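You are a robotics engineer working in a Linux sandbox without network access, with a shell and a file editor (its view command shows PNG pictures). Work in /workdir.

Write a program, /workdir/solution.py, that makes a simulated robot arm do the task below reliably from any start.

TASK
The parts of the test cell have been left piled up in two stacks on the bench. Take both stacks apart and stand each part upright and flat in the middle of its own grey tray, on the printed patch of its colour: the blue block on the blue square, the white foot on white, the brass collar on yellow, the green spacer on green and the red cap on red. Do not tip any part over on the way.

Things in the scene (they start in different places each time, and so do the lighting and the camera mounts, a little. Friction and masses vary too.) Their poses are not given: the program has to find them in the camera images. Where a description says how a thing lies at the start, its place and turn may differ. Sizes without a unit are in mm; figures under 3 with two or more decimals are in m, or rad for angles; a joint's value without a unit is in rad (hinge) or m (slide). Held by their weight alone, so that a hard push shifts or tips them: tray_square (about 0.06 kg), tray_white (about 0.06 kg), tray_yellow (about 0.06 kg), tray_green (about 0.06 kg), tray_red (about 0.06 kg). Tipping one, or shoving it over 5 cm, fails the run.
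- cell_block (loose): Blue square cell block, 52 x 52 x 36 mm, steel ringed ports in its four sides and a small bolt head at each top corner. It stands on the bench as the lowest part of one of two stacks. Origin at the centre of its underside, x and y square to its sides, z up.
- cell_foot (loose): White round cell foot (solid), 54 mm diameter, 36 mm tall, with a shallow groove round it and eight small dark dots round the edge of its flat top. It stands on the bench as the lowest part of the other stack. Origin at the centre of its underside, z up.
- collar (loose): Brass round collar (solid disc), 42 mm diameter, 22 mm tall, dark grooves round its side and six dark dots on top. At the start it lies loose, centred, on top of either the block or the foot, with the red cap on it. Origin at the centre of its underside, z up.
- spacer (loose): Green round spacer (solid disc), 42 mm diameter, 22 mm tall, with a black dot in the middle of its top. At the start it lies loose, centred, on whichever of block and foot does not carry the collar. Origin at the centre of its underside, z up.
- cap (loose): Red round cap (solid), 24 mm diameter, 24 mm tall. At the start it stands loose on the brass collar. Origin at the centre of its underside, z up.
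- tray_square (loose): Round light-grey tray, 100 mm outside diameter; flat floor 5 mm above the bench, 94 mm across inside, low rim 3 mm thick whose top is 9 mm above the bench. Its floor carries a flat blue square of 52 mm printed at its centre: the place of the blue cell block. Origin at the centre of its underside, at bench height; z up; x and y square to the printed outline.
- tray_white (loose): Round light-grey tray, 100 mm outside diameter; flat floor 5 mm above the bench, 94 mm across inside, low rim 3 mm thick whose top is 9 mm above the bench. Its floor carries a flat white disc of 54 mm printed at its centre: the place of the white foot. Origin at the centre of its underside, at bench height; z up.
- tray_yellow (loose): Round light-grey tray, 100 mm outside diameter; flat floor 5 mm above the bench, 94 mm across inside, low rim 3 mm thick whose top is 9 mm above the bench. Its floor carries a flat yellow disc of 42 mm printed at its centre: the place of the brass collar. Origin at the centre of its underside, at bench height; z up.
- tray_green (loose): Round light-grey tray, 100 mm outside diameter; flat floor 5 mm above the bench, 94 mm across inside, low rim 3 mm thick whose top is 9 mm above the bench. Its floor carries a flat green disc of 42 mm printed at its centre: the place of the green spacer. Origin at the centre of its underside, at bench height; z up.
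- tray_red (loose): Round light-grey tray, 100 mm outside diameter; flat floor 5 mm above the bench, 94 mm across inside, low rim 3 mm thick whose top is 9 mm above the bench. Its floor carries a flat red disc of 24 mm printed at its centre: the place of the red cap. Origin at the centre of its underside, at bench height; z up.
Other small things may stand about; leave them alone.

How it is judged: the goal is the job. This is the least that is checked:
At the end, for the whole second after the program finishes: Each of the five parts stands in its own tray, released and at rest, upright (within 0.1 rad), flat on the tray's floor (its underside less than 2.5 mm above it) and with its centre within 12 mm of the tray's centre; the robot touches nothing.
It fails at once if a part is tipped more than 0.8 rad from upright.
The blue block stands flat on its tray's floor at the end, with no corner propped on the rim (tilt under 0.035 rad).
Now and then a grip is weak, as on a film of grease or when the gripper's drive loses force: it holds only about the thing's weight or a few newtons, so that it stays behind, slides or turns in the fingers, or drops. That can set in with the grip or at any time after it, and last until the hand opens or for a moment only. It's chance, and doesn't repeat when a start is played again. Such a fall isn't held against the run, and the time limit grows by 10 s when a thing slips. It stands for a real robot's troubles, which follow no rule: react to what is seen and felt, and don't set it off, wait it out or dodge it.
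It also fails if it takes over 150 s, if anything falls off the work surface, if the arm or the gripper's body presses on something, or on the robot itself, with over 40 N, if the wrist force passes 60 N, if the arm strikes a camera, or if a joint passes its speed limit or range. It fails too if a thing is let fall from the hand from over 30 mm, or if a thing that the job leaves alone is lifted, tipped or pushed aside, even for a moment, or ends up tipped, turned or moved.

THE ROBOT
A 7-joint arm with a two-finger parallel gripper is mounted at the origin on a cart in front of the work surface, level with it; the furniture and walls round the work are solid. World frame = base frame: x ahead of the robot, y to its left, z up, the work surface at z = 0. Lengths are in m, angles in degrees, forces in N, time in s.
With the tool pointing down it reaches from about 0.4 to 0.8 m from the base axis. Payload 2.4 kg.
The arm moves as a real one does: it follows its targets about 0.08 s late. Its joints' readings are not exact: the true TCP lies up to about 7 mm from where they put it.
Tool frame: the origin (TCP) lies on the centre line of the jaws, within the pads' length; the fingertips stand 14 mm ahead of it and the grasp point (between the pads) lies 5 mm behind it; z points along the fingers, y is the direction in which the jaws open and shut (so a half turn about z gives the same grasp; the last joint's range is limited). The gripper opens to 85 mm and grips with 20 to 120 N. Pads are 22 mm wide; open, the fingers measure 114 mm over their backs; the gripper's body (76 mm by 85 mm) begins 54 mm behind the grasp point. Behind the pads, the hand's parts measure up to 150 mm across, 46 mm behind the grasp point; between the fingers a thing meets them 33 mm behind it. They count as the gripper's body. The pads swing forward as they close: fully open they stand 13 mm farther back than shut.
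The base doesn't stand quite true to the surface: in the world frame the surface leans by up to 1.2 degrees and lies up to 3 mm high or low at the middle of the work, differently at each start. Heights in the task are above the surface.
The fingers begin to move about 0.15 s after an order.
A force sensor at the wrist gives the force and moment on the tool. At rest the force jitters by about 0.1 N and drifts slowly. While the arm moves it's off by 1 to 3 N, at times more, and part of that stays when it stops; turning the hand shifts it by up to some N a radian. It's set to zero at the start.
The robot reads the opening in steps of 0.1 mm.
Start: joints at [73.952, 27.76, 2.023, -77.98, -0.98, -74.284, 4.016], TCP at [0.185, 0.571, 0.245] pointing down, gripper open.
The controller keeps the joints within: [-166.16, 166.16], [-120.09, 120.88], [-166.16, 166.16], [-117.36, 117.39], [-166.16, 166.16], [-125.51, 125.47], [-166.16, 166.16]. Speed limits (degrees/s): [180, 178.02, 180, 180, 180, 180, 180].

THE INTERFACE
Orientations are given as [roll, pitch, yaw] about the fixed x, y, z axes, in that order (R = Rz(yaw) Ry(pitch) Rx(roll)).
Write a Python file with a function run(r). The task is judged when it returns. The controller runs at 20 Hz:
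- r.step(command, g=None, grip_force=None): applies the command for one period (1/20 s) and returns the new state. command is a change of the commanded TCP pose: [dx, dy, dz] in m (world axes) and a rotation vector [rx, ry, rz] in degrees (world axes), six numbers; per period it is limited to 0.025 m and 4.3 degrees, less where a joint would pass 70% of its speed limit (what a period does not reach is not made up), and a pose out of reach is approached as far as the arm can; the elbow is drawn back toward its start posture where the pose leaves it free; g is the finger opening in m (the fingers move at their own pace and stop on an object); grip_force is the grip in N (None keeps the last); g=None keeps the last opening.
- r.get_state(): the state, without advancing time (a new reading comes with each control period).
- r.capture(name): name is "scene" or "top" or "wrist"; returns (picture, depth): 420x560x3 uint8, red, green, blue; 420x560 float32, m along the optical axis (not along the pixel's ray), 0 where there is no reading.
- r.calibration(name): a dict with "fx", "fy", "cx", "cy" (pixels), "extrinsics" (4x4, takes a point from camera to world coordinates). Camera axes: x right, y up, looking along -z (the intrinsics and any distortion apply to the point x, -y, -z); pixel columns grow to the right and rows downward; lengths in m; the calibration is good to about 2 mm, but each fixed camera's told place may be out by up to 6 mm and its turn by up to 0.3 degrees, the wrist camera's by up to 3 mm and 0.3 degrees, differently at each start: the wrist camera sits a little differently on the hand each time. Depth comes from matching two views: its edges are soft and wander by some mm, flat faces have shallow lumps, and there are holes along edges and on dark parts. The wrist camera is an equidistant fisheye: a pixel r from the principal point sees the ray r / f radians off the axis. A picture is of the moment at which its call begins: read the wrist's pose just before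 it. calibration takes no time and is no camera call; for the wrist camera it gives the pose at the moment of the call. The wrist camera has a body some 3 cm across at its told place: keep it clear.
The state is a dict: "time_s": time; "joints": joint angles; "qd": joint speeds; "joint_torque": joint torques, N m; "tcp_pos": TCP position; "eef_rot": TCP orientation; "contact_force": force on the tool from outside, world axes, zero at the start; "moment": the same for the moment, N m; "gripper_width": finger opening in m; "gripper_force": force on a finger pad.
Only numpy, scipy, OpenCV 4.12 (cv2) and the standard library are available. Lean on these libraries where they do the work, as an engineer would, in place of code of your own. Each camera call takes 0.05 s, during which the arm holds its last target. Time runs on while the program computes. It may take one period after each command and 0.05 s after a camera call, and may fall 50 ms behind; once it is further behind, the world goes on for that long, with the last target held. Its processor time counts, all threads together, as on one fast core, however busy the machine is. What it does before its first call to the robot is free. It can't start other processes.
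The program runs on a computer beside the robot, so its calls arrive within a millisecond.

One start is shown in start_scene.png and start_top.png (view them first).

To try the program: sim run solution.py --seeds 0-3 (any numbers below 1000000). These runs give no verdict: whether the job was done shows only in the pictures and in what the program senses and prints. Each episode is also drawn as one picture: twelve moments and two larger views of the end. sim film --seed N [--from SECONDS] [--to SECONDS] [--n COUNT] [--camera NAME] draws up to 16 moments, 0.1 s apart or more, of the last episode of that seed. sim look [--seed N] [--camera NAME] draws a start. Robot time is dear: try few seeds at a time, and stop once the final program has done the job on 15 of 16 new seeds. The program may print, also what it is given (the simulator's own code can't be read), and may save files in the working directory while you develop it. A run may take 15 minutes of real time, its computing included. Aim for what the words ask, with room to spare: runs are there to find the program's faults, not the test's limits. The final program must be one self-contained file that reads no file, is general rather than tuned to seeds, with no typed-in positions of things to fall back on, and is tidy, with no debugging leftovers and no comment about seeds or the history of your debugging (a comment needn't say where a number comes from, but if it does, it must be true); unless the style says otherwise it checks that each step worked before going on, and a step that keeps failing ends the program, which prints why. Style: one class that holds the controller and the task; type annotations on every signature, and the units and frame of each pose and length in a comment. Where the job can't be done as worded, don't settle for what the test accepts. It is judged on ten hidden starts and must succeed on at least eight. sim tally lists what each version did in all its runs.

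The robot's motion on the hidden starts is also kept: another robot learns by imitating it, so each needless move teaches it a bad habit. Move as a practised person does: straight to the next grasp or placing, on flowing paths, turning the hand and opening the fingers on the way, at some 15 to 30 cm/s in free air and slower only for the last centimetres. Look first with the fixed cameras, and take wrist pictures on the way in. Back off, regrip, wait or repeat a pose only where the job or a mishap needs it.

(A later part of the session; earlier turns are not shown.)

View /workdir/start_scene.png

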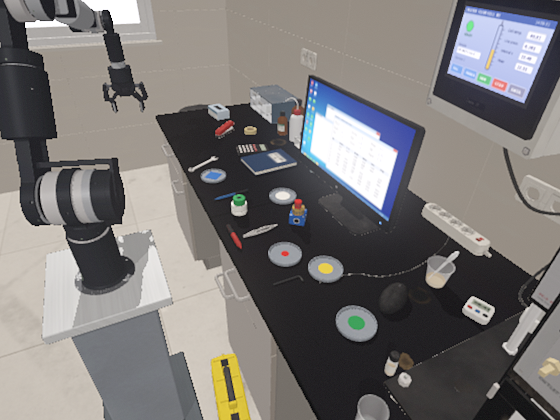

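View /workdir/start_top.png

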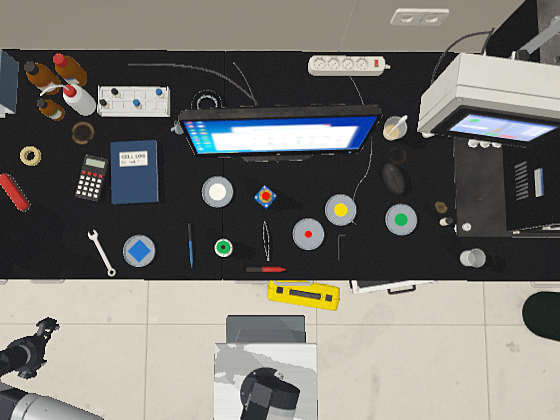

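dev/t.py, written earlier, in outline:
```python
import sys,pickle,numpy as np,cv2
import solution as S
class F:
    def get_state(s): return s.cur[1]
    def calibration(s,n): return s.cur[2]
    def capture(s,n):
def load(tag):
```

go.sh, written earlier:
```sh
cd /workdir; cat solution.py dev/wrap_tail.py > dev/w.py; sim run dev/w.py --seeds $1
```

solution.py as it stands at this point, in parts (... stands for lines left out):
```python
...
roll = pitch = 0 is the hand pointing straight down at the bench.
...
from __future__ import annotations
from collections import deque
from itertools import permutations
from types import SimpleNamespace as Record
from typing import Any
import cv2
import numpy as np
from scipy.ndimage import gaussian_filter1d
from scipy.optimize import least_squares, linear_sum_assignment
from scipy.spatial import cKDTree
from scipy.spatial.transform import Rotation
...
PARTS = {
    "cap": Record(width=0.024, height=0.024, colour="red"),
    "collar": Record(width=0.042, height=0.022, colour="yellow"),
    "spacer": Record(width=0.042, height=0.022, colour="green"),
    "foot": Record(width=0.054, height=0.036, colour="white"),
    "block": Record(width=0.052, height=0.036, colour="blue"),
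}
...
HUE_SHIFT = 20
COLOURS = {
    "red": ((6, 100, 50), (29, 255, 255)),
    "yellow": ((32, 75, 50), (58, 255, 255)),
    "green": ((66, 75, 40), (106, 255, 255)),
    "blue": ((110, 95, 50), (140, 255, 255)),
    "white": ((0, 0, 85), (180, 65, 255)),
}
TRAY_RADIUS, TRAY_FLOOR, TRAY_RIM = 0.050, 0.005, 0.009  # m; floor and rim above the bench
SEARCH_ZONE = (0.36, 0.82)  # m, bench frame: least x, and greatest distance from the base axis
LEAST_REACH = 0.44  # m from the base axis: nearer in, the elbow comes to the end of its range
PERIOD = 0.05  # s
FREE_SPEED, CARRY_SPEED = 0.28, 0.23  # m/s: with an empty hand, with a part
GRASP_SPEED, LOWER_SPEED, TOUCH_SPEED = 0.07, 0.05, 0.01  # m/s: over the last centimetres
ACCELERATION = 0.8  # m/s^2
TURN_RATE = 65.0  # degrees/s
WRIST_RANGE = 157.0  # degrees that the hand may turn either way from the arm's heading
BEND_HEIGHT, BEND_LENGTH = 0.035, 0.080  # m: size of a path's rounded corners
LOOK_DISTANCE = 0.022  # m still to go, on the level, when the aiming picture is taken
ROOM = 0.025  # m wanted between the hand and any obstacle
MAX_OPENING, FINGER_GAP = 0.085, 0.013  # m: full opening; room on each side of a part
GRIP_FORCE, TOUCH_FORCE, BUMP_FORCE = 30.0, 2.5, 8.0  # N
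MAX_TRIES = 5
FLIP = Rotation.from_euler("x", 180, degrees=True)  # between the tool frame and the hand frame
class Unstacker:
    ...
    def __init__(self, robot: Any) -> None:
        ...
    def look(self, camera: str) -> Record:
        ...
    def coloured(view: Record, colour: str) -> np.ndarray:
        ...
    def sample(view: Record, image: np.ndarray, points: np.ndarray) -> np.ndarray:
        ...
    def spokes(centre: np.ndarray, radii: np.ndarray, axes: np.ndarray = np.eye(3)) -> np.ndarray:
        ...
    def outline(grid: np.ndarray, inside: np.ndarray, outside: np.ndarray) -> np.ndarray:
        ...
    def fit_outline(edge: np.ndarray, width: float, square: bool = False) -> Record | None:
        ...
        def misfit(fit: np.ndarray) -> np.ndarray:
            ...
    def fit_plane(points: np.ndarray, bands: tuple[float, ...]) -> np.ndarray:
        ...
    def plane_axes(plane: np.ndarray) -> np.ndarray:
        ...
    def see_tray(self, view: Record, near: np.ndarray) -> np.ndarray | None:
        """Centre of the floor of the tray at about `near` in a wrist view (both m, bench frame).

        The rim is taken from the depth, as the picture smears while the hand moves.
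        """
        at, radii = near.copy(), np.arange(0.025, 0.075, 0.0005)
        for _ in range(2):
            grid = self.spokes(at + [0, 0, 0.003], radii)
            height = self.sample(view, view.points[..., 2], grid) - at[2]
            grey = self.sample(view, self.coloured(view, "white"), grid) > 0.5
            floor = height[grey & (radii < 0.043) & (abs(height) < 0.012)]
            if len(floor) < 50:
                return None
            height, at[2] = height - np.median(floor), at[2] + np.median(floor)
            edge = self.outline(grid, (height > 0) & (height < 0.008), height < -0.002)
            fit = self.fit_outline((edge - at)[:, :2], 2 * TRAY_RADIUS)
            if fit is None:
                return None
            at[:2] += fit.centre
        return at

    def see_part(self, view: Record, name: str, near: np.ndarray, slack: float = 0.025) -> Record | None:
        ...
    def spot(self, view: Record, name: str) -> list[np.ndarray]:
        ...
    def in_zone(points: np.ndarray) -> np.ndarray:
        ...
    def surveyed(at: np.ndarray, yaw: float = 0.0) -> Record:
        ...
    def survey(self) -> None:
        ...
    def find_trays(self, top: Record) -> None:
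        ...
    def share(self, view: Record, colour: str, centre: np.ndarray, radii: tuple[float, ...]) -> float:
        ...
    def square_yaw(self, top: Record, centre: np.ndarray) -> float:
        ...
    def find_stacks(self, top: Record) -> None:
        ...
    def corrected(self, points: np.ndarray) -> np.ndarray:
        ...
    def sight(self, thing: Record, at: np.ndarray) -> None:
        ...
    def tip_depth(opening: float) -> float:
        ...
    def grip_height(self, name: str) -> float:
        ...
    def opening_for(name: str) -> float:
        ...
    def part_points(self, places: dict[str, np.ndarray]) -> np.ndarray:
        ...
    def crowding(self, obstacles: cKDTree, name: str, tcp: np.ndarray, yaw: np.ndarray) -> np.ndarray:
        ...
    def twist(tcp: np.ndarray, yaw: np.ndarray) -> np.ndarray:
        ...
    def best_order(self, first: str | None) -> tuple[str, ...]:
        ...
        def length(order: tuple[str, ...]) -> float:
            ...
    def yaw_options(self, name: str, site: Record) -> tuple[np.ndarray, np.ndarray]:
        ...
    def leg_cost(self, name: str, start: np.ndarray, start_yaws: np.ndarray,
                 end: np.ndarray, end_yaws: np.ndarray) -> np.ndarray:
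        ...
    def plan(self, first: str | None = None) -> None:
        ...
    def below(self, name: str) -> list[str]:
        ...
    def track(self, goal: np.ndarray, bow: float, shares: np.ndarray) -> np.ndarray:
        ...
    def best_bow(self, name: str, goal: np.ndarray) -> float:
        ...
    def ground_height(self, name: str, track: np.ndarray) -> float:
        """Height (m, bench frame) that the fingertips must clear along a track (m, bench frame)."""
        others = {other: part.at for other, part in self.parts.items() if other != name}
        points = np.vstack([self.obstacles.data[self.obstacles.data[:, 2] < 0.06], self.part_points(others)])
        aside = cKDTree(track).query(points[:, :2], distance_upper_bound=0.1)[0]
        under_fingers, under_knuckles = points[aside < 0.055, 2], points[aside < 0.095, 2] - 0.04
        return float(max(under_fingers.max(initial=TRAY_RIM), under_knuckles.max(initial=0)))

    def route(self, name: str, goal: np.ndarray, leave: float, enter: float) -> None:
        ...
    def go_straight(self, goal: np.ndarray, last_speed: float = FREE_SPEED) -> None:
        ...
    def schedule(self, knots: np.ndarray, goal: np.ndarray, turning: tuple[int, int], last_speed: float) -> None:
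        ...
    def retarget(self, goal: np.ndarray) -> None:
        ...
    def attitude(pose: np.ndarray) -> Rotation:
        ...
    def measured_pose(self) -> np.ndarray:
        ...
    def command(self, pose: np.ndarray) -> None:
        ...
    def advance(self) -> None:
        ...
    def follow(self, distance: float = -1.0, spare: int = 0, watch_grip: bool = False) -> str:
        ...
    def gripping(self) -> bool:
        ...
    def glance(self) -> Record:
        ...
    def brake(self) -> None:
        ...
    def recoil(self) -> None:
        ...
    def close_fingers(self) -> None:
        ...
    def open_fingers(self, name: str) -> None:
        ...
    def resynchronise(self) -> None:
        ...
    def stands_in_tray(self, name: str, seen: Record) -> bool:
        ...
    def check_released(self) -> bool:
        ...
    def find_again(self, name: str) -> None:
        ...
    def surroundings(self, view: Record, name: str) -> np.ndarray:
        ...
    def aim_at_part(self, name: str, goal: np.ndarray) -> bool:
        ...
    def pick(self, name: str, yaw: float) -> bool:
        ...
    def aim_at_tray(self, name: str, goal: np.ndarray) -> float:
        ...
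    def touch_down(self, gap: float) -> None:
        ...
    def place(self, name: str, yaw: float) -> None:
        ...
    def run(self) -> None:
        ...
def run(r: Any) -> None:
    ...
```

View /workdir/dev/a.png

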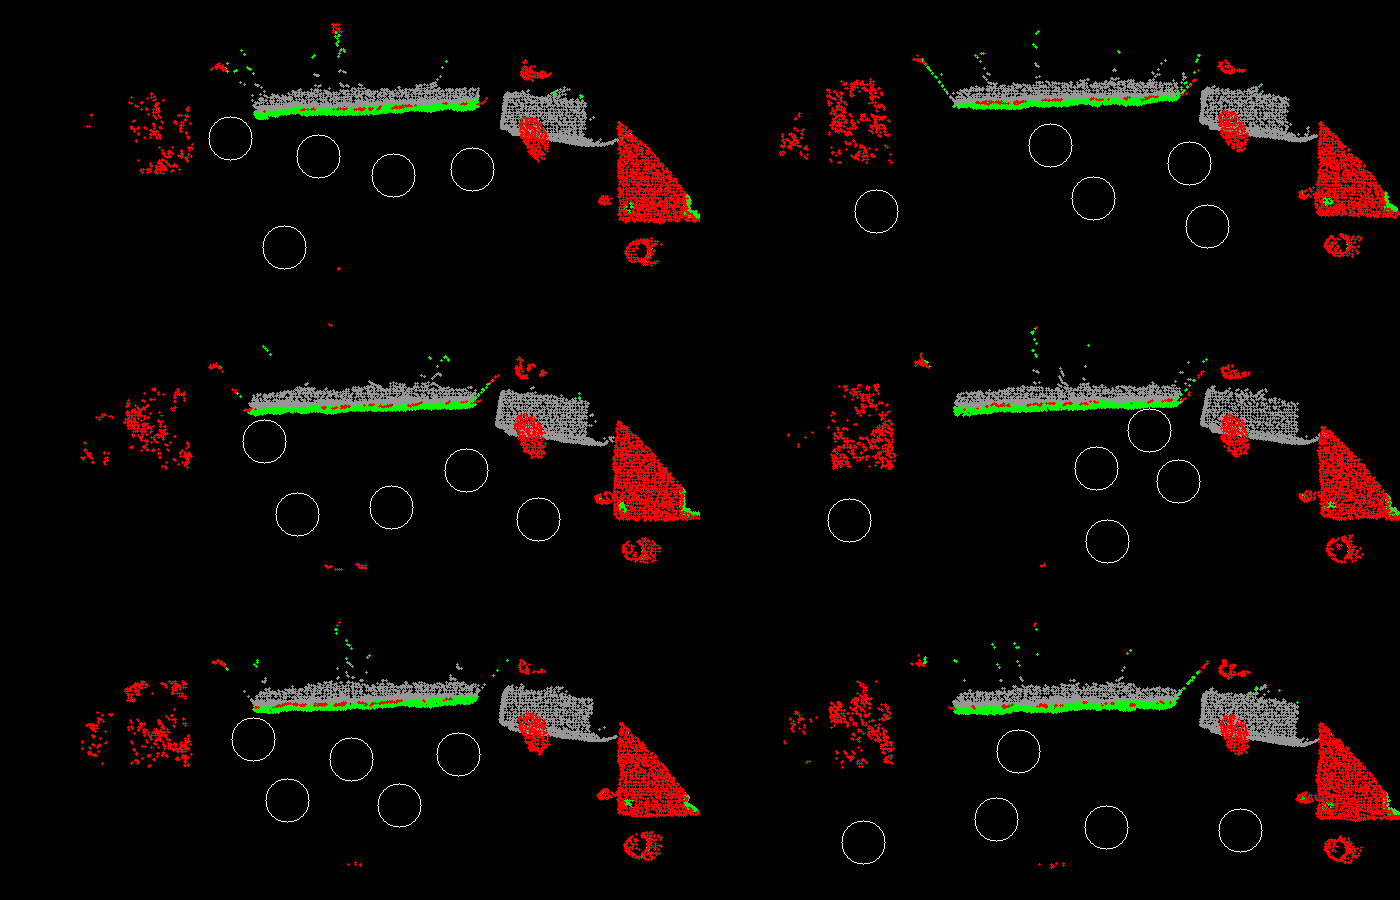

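```bash
cd /workdir; cat > dev/t3.py <<'E'
import sys
sys.path.insert(0,'/workdir/dev')
from t import *
ims=[]
for tag,i,k in(('5655',4,'cap'),('5655',13,'spacer'),('4774',4,'spacer'),('2106',17,'foot')):
    u,f,log,shots,end=load(tag);f.cur=shots[i];v=u.look('wrist');a=u.trays[k].at
    radii=np.arange(0.025, 0.075, 0.0005);grid=u.spokes(a+[0,0,.003],radii);h=u.sample(v,v.points[...,2],grid)-a[2];grey=u.sample(v,u.coloured(v,'white'),grid)>.5
    fl=h[grey&(radii<.043)&(abs(h)<.012)];h-=np.median(fl);e=u.outline(grid,(h>0)&(h<.008),h<-.002)
    print(tag,len(fl),np.percentile(fl,[10,50,90])*1e3,len(e),np.hypot(*(e-a)[:,:2].T)*1e3)
    ims.append(cv2.resize(cv2.applyColorMap(np.clip((np.nan_to_num(h,nan=-1)+.007)/.014*255,0,255).astype('u1'),cv2.COLORMAP_TURBO),None,fx=4,fy=4,interpolation=0))
cv2.imwrite('dev/a.png',np.hstack(ims))
E
python3 dev/t3.py
```

View /workdir/dev/a.png

```text
5655 3204 [-6.5 -5.9 -4.8] 97 [41.  40.8 41.  64.8 54.3 47.5 48.5 49.2 49.8 50.  50.2 51.  51.8 52.3 52.8 53.  53.3 53.3 54.  54.5 54.8 55.  55.3 55.8 55.8 56.8 57.  57.  56.8 56.8 57.  57.5 57.5 57.2 57.8 57.5 57.  57.5 58.
 57.  56.8 56.5 56.3 56.  55.5 55.  55.5 54.8 54.  54.  52.5 52.5 52.8 52.5 51.5 50.7 50.3 50.  49.8 49.3 49.  48.3 47.5 47.3 46.5 46.3 45.5 44.8 44.5 54.3 57.8 62.3 40.  39.7 39.5 39.2 39.  38.5
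 38.5 38.5 38.  38.3 38.2 38.5 38.5 39.  38.5 38.5 38.3 38.5 38.5 38.3 38.5 39.5 39.5 40.  40.5]
5655 3963 [-6.  -5.4 -4.4] 103 [68.3 64.8 61.3 59.  49.7 49.8 50.8 50.8 51.  51.2 52.  52.3 52.  52.  52.5 52.8 52.8 52.7 53.  53.8 54.  53.8 54.  53.8 53.5 53.5 54.  54.5 54.3 54.  54.3 54.3 53.8 53.8 53.8 53.5 53.  53.  53.
 52.8 52.5 52.  52.  51.8 51.5 51.5 50.5 50.3 49.5 49.  49.8 49.8 48.7 48.3 48.2 48.  48.3 48.3 48.  46.7 46.5 46.3 46.  46.  45.8 45.3 56.3 71.5 43.2 42.5 42.5 42.5 42.5 42.8 42.5 42.5 42.  42.
 42.  42.7 41.8 42.  42.  42.  42.3 42.  41.5 42.5 42.3 42.  42.5 43.  44.  44.2 44.5 45.  44.5 44.5 44.7 45.  45.5 46.  46. ]
4774 2913 [-8.2 -7.5 -5.4] 102 [50.5 51.  51.5 53.5 53.5 53.8 54.  55.2 55.  55.8 56.  56.5 56.5 57.3 57.8 58.  58.2 58.5 58.3 58.5 59.5 59.5 59.5 58.5 59.  59.  58.8 59.5 59.3 65.3 69.  56.5 56.  55.5 55.  54.8 54.8 54.  53.5
 53.  53.  51.  51.  50.5 49.5 48.2 47.5 47.5 47.3 46.5 45.5 44.3 44.  43.8 43.5 42.5 41.5 41.  40.2 40.  40.  39.5 38.7 71.5 57.8 46.3 36.5 36.5 36.3 36.5 36.3 36.5 36.8 36.5 37.  37.3 37.2 37.
 37.5 37.2 37.8 38.3 38.5 38.7 39.5 39.7 40.  40.5 41.  41.8 43.  43.5 43.5 44.5 45.2 45.8 46.5 47.3 47.8 48.5 49.2 44.3]
2106 2322 [-8.1 -7.3  0.7] 113 [48.3 49.5 49.5 49.5 50.5 51.  52.3 52.5 53.  53.3 54.  54.5 54.5 54.5 55.  56.  56.8 56.5 56.8 57.3 57.5 57.8 58.  58.8 58.3 58.3 58.  57.5 58.  58.  57.8 57.5 56.8 56.5 56.5 56.5 56.3 55.5 55.
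 53.5 53.5 53.  52.5 51.8 51.8 50.8 50.  49.5 49.7 49.3 48.5 48.3 47.3 46.8 45.5 45.  44.5 43.8 43.3 42.5 42.  41.7 41.  41.  40.7 40.8 40.  39.5 39.  38.5 38.5 38.  38.  38.  39.  39.  38.5 38.5
 38.5 38.  38.  37.5 38.  38.  38.3 38.3 38.  37.8 39.  38.5 39.  39.5 39.5 39.5 39.8 40.  40.8 41.5 41.5 42.3 43.  43.  43.5 43.8 44.5 45.  45.  45.  45.  45.5 46.2 47.  47.5]
```

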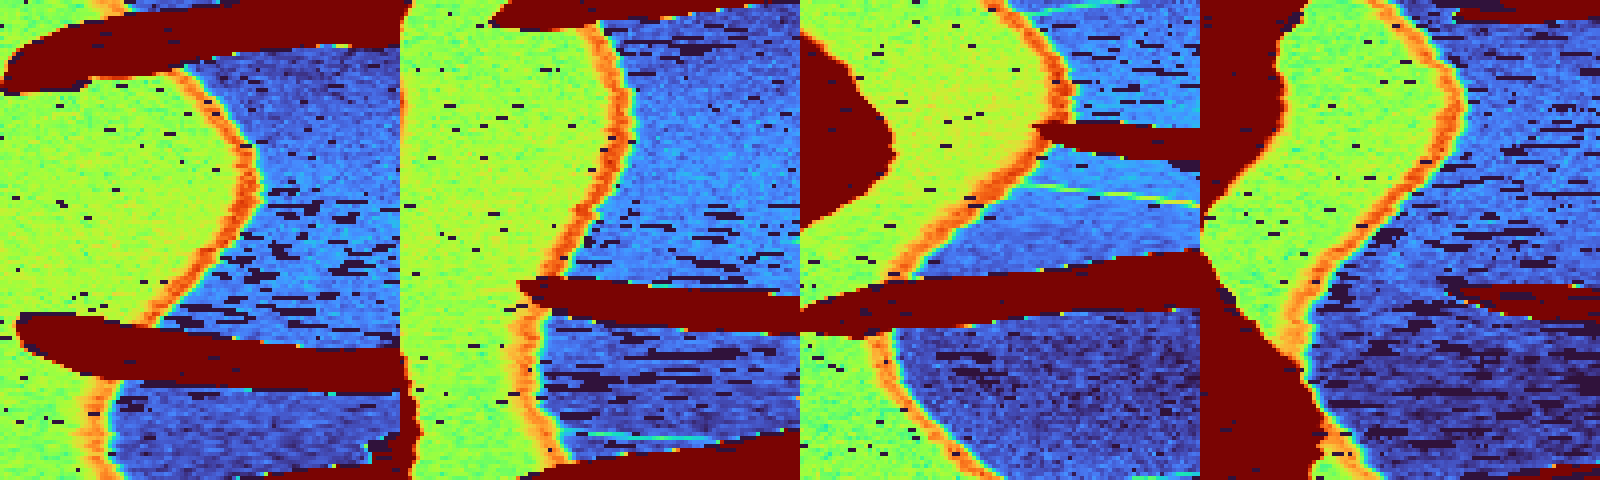

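```bash
cd /workdir; python3 - <<'E'
s=open('solution.py').read()
a=s.index("        at, radii = near.copy(), np.arange(0.025, 0.075, 0.0005)")
b=s.index("            fit = self.fit_outline((edge - at)[:, :2], 2 * TRAY_RADIUS)")
s=s[:a]+'''        at, heights, grey = near.copy(), view.points[..., 2], self.coloured(view, "white")
        for _ in range(2):
            grid = self.spokes(at, np.arange(0.028, 0.043, 0.0005))
            floor = self.sample(view, heights, grid)[self.sample(view, grey, grid) > 0.5]
            floor = floor[abs(floor - at[2]) < 0.012]
            if len(floor) < 50:
                return None
            at[2] = np.median(floor)
            grid = self.spokes(at + [0, 0, 0.003], np.arange(0.025, 0.075, 0.0005))
            height = self.sample(view, heights, grid) - at[2]
            edge = self.outline(grid, (height > 0) & (height < 0.008), height < -0.002)
'''+s[b:]
s=s.replace("for other, part in self.parts.items() if other != name}\n        points","for other, part in self.parts.items() if other not in (name, *self.below(name))}\n        points")
open('solution.py','w').write(s)
E
python3 dev/t2.py | grep -v "^[0-9]"; cat >> dev/wrap_tail.py <<'E'
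    free=[(np.linalg.norm(s['contact_force']),s['time_s']) for c,g,s in L.log if np.linalg.norm(c[:3])>.004]
    J=np.array([s['joints'] for c,g,s in L.log]);print('moving force max %.1f at %.2f'%max(free),'j4 %.1f j7 %.1f'%(abs(J[:,3]).max(),abs(J[:,6]).max()))
E
rm dev/log_*; bash dev/go.sh 11 | grep -v drawn;  bash dev/go.sh 6| grep -v drawn; bash dev/go.sh 12-15 | grep -v drawn
```

```text
     Pcap Pcap capH capC0.4 Pcol colH colC1.3 Pblo bloH bloC3.0 Pspa spaH spaC4.0 Pfoo fooH fooC5.1 [-0.4]
     !pick Pspa spaH spaC1.2 Pfoo fooH fooC1.0 Pcap capH capC0.9 Pcol colH colC1.3 Pblo bloH bloC1.0 [-0.1]
     Pspa spaH spaC0.9 Pcap Pcap/col []
     Pcap Pcap capH capC0.7 Pspa spaH spaC1.7 Pcol colH colC1.3 Pblo bloH bloC0.8 Pfoo fooH fooC1.1 []
     !pick Pspa Pspa Pspa spaH spaC1.9 Pcap capH capC0.6 Pfoo fooH fooC1.0 Pcol colH colC0.4 Pblo bloH bloC0.5 [nan]
     !pick Pspa spaH spaC0.5 Pcap capH capC0.5 Pcol colH colC0.1 Pblo bloH bloC0.8 Pfoo fooH fooC0.6 [nan, 1.4]
     !pick Pspa spaH spaC0.5 Pblo bloH bloC1.2 Pcap capH capC0.7 Pcol colH colC0.7 Pfoo fooH fooC0.9 []
     Pspa spaH spaC0.8 Pcap capH capC2.3 Pblo !pick []
     !pick Pspa spaH spaC1.1 Pcap capH capC0.3 Pcol colH colC0.4 Pblo bloH bloC1.1 Pfoo fooH fooC0.4 []
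     Pspa spaH spaC2.3 Pcap capH capC1.9 Pcol colH colC0.7 Pblo bloH bloC1.7 Pfoo fooH fooC1.8 [nan, 0.2, 0.4, 0.1]
     Pcap capH capC0.7 Pcol colH colC0.8 Pfoo fooH fooC0.7 Pspa spaH spaC0.6 Pblo bloH bloC1.1 []
     Pcap Pcap capH capC0.3 Pspa spaH spaC1.1 Pblo bloH bloC0.9 Pcol colH colC0.5 Pfoo fooH fooC1.1 [0.3, 0.3]
seed 11: ran (26.48 s, 0.18 s of it while the program computed)
  peaks (forces smoothed over 0.04 s; joint_speed as a share of its limit): {'wrist_N': 20.64, 'joint_speed': 0.47}
  printed:
    The cap stands 0.6 mm from the middle of its tray, tilted 1.4 degrees.
    The collar stands 0.5 mm from the middle of its tray, tilted 0.6 degrees.
    The block stands 1.3 mm from the middle of its tray, tilted 0.7 degrees.
    The spacer stands 0.1 mm from the middle of its tray, tilted 0.2 degrees.
    The foot stands 0.7 mm from the middle of its tray, tilted 0.4 degrees.
    All five parts stand in their trays.
    log 0211
    WEAK t=6.86 z=0.052 v=0.13 [(27.5, 41.0), (15.5, 41.4), (13.8, 41.5), (13.5, 41.5), (13.4, 41.5), (13.4, 41.5), (13.4, 41.5), (13.4, 41.5), (13.4, 41.5), (13.4, 41.5), (13.4, 41.5), (13.4, 41.5), (13.4, 41.5), (13.4, 41.5), (13.4, 41.5)]
    moving force max 3.9 at 14.31 j4 113.0 j7 112.3
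1 run
seed 6: ran (28.16 s, 0.21 s of it while the program computed)
  peaks (forces smoothed over 0.04 s; joint_speed as a share of its limit): {'wrist_N': 18.87, 'joint_speed': 0.32}
  printed:
    The spacer stands 0.9 mm from the middle of its tray, tilted 0.6 degrees.
    The block stands 1.5 mm from the middle of its tray, tilted 0.9 degrees.
    The cap stands 1.0 mm from the middle of its tray, tilted 0.6 degrees.
    The collar stands 0.2 mm from the middle of its tray, tilted 0.4 degrees.
    The foot stands 0.9 mm from the middle of its tray, tilted 0.5 degrees.
    All five parts stand in their trays.
    log 2106
    moving force max 4.2 at 21.00 j4 112.9 j7 153.4
1 run
seed 12: ran (26.5 s, 0.15 s of it while the program computed)
  peaks (forces smoothed over 0.04 s; joint_speed as a share of its limit): {'wrist_N': 18.45, 'joint_speed': 0.24}
  printed:
    The spacer stands 0.8 mm from the middle of its tray, tilted 0.9 degrees.
    The cap stands 0.9 mm from the middle of its tray, tilted 1.7 degrees.
    The foot stands 1.2 mm from the middle of its tray, tilted 0.6 degrees.
    The collar stands 1.5 mm from the middle of its tray, tilted 0.7 degrees.
    The block stands 1.2 mm from the middle of its tray, tilted 0.7 degrees.
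    All five parts stand in their trays.
    log 5049
    moving force max 4.8 at 22.73 j4 109.6 j7 85.3
seed 13: ran (28.67 s, 0.12 s of it while the program computed)
  peaks (forces smoothed over 0.04 s; joint_speed as a share of its limit): {'wrist_N': 14.41, 'joint_speed': 0.36}
  printed:
    The cap stands 1.2 mm from the middle of its tray, tilted 0.4 degrees.
    The collar stands 0.3 mm from the middle of its tray, tilted 0.6 degrees.
    The spacer stands 1.1 mm from the middle of its tray, tilted 0.3 degrees.
    The foot stands 0.6 mm from the middle of its tray, tilted 0.7 degrees.
    The block stands 0.9 mm from the middle of its tray, tilted 0.6 degrees.
    All five parts stand in their trays.
    log 3602
    WEAK t=3.42 z=0.083 v=0.10 [(29.7, 22.6), (13.6, 23.2), (11.7, 23.2), (11.5, 23.3), (11.4, 23.3), (11.4, 23.3), (11.4, 23.3), (11.4, 23.3), (11.4, 23.3), (11.4, 23.3), (11.4, 23.3), (11.4, 23.3), (11.4, 23.3), (11.4, 23.3), (11.4, 23.3)]
    moving force max 3.5 at 18.98 j4 112.8 j7 153.2
seed 14: ran (28.27 s, 0.07 s of it while the program computed)
  peaks (forces smoothed over 0.04 s; joint_speed as a share of its limit): {'wrist_N': 14.54, 'joint_speed': 0.26}
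  printed:
    The spacer stands 0.1 mm from the middle of its tray, tilted 0.9 degrees.
    The block stands 0.6 mm from the middle of its tray, tilted 0.5 degrees.
    The cap stands 1.3 mm from the middle of its tray, tilted 1.8 degrees.
    The collar stands 1.0 mm from the middle of its tray, tilted 0.7 degrees.
    The foot stands 0.4 mm from the middle of its tray, tilted 0.7 degrees.
    All five parts stand in their trays.
    log 6746
    WEAK t=3.73 z=0.055 v=0.10 [(30.1, 40.7), (15.5, 41.1), (13.5, 41.2), (13.0, 41.2), (12.9, 41.2), (12.9, 41.2), (12.9, 41.2), (12.9, 41.2), (12.9, 41.2), (12.9, 41.2), (12.9, 41.2), (12.9, 41.2), (12.9, 41.2), (12.9, 41.2), (12.9, 41.2)]
    moving force max 3.7 at 23.07 j4 103.1 j7 73.9
seed 15: ran (33.0 s, 0.15 s of it while the program computed)
  peaks (forces smoothed over 0.04 s; joint_speed as a share of its limit): {'wrist_N': 12.94, 'joint_speed': 0.28}
  printed:
    The spacer stands 0.3 mm from the middle of its tray, tilted 0.9 degrees.
    The cap stands 0.4 mm from the middle of its tray, tilted 0.6 degrees.
    The collar stands 0.2 mm from the middle of its tray, tilted 0.5 degrees.
    The block stands 0.6 mm from the middle of its tray, tilted 0.1 degrees.
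    The foot stands 1.2 mm from the middle of its tray, tilted 0.3 degrees.
    All five parts stand in their trays.
    log 9378
    WEAK t=23.30 z=0.025 v=0.14 [(25.3, 51.6), (12.3, 51.8), (39.9, 51.2), (39.9, 51.2), (39.9, 51.2), (39.9, 51.2), (39.9, 51.2), (39.9, 51.2), (39.9, 51.2), (39.9, 51.2), (39.9, 51.2), (39.9, 51.2), (39.9, 51.2), (39.9, 51.2), (40.0, 51.2)]
    moving force max 3.6 at 28.10 j4 110.2 j7 151.4
4 run
```

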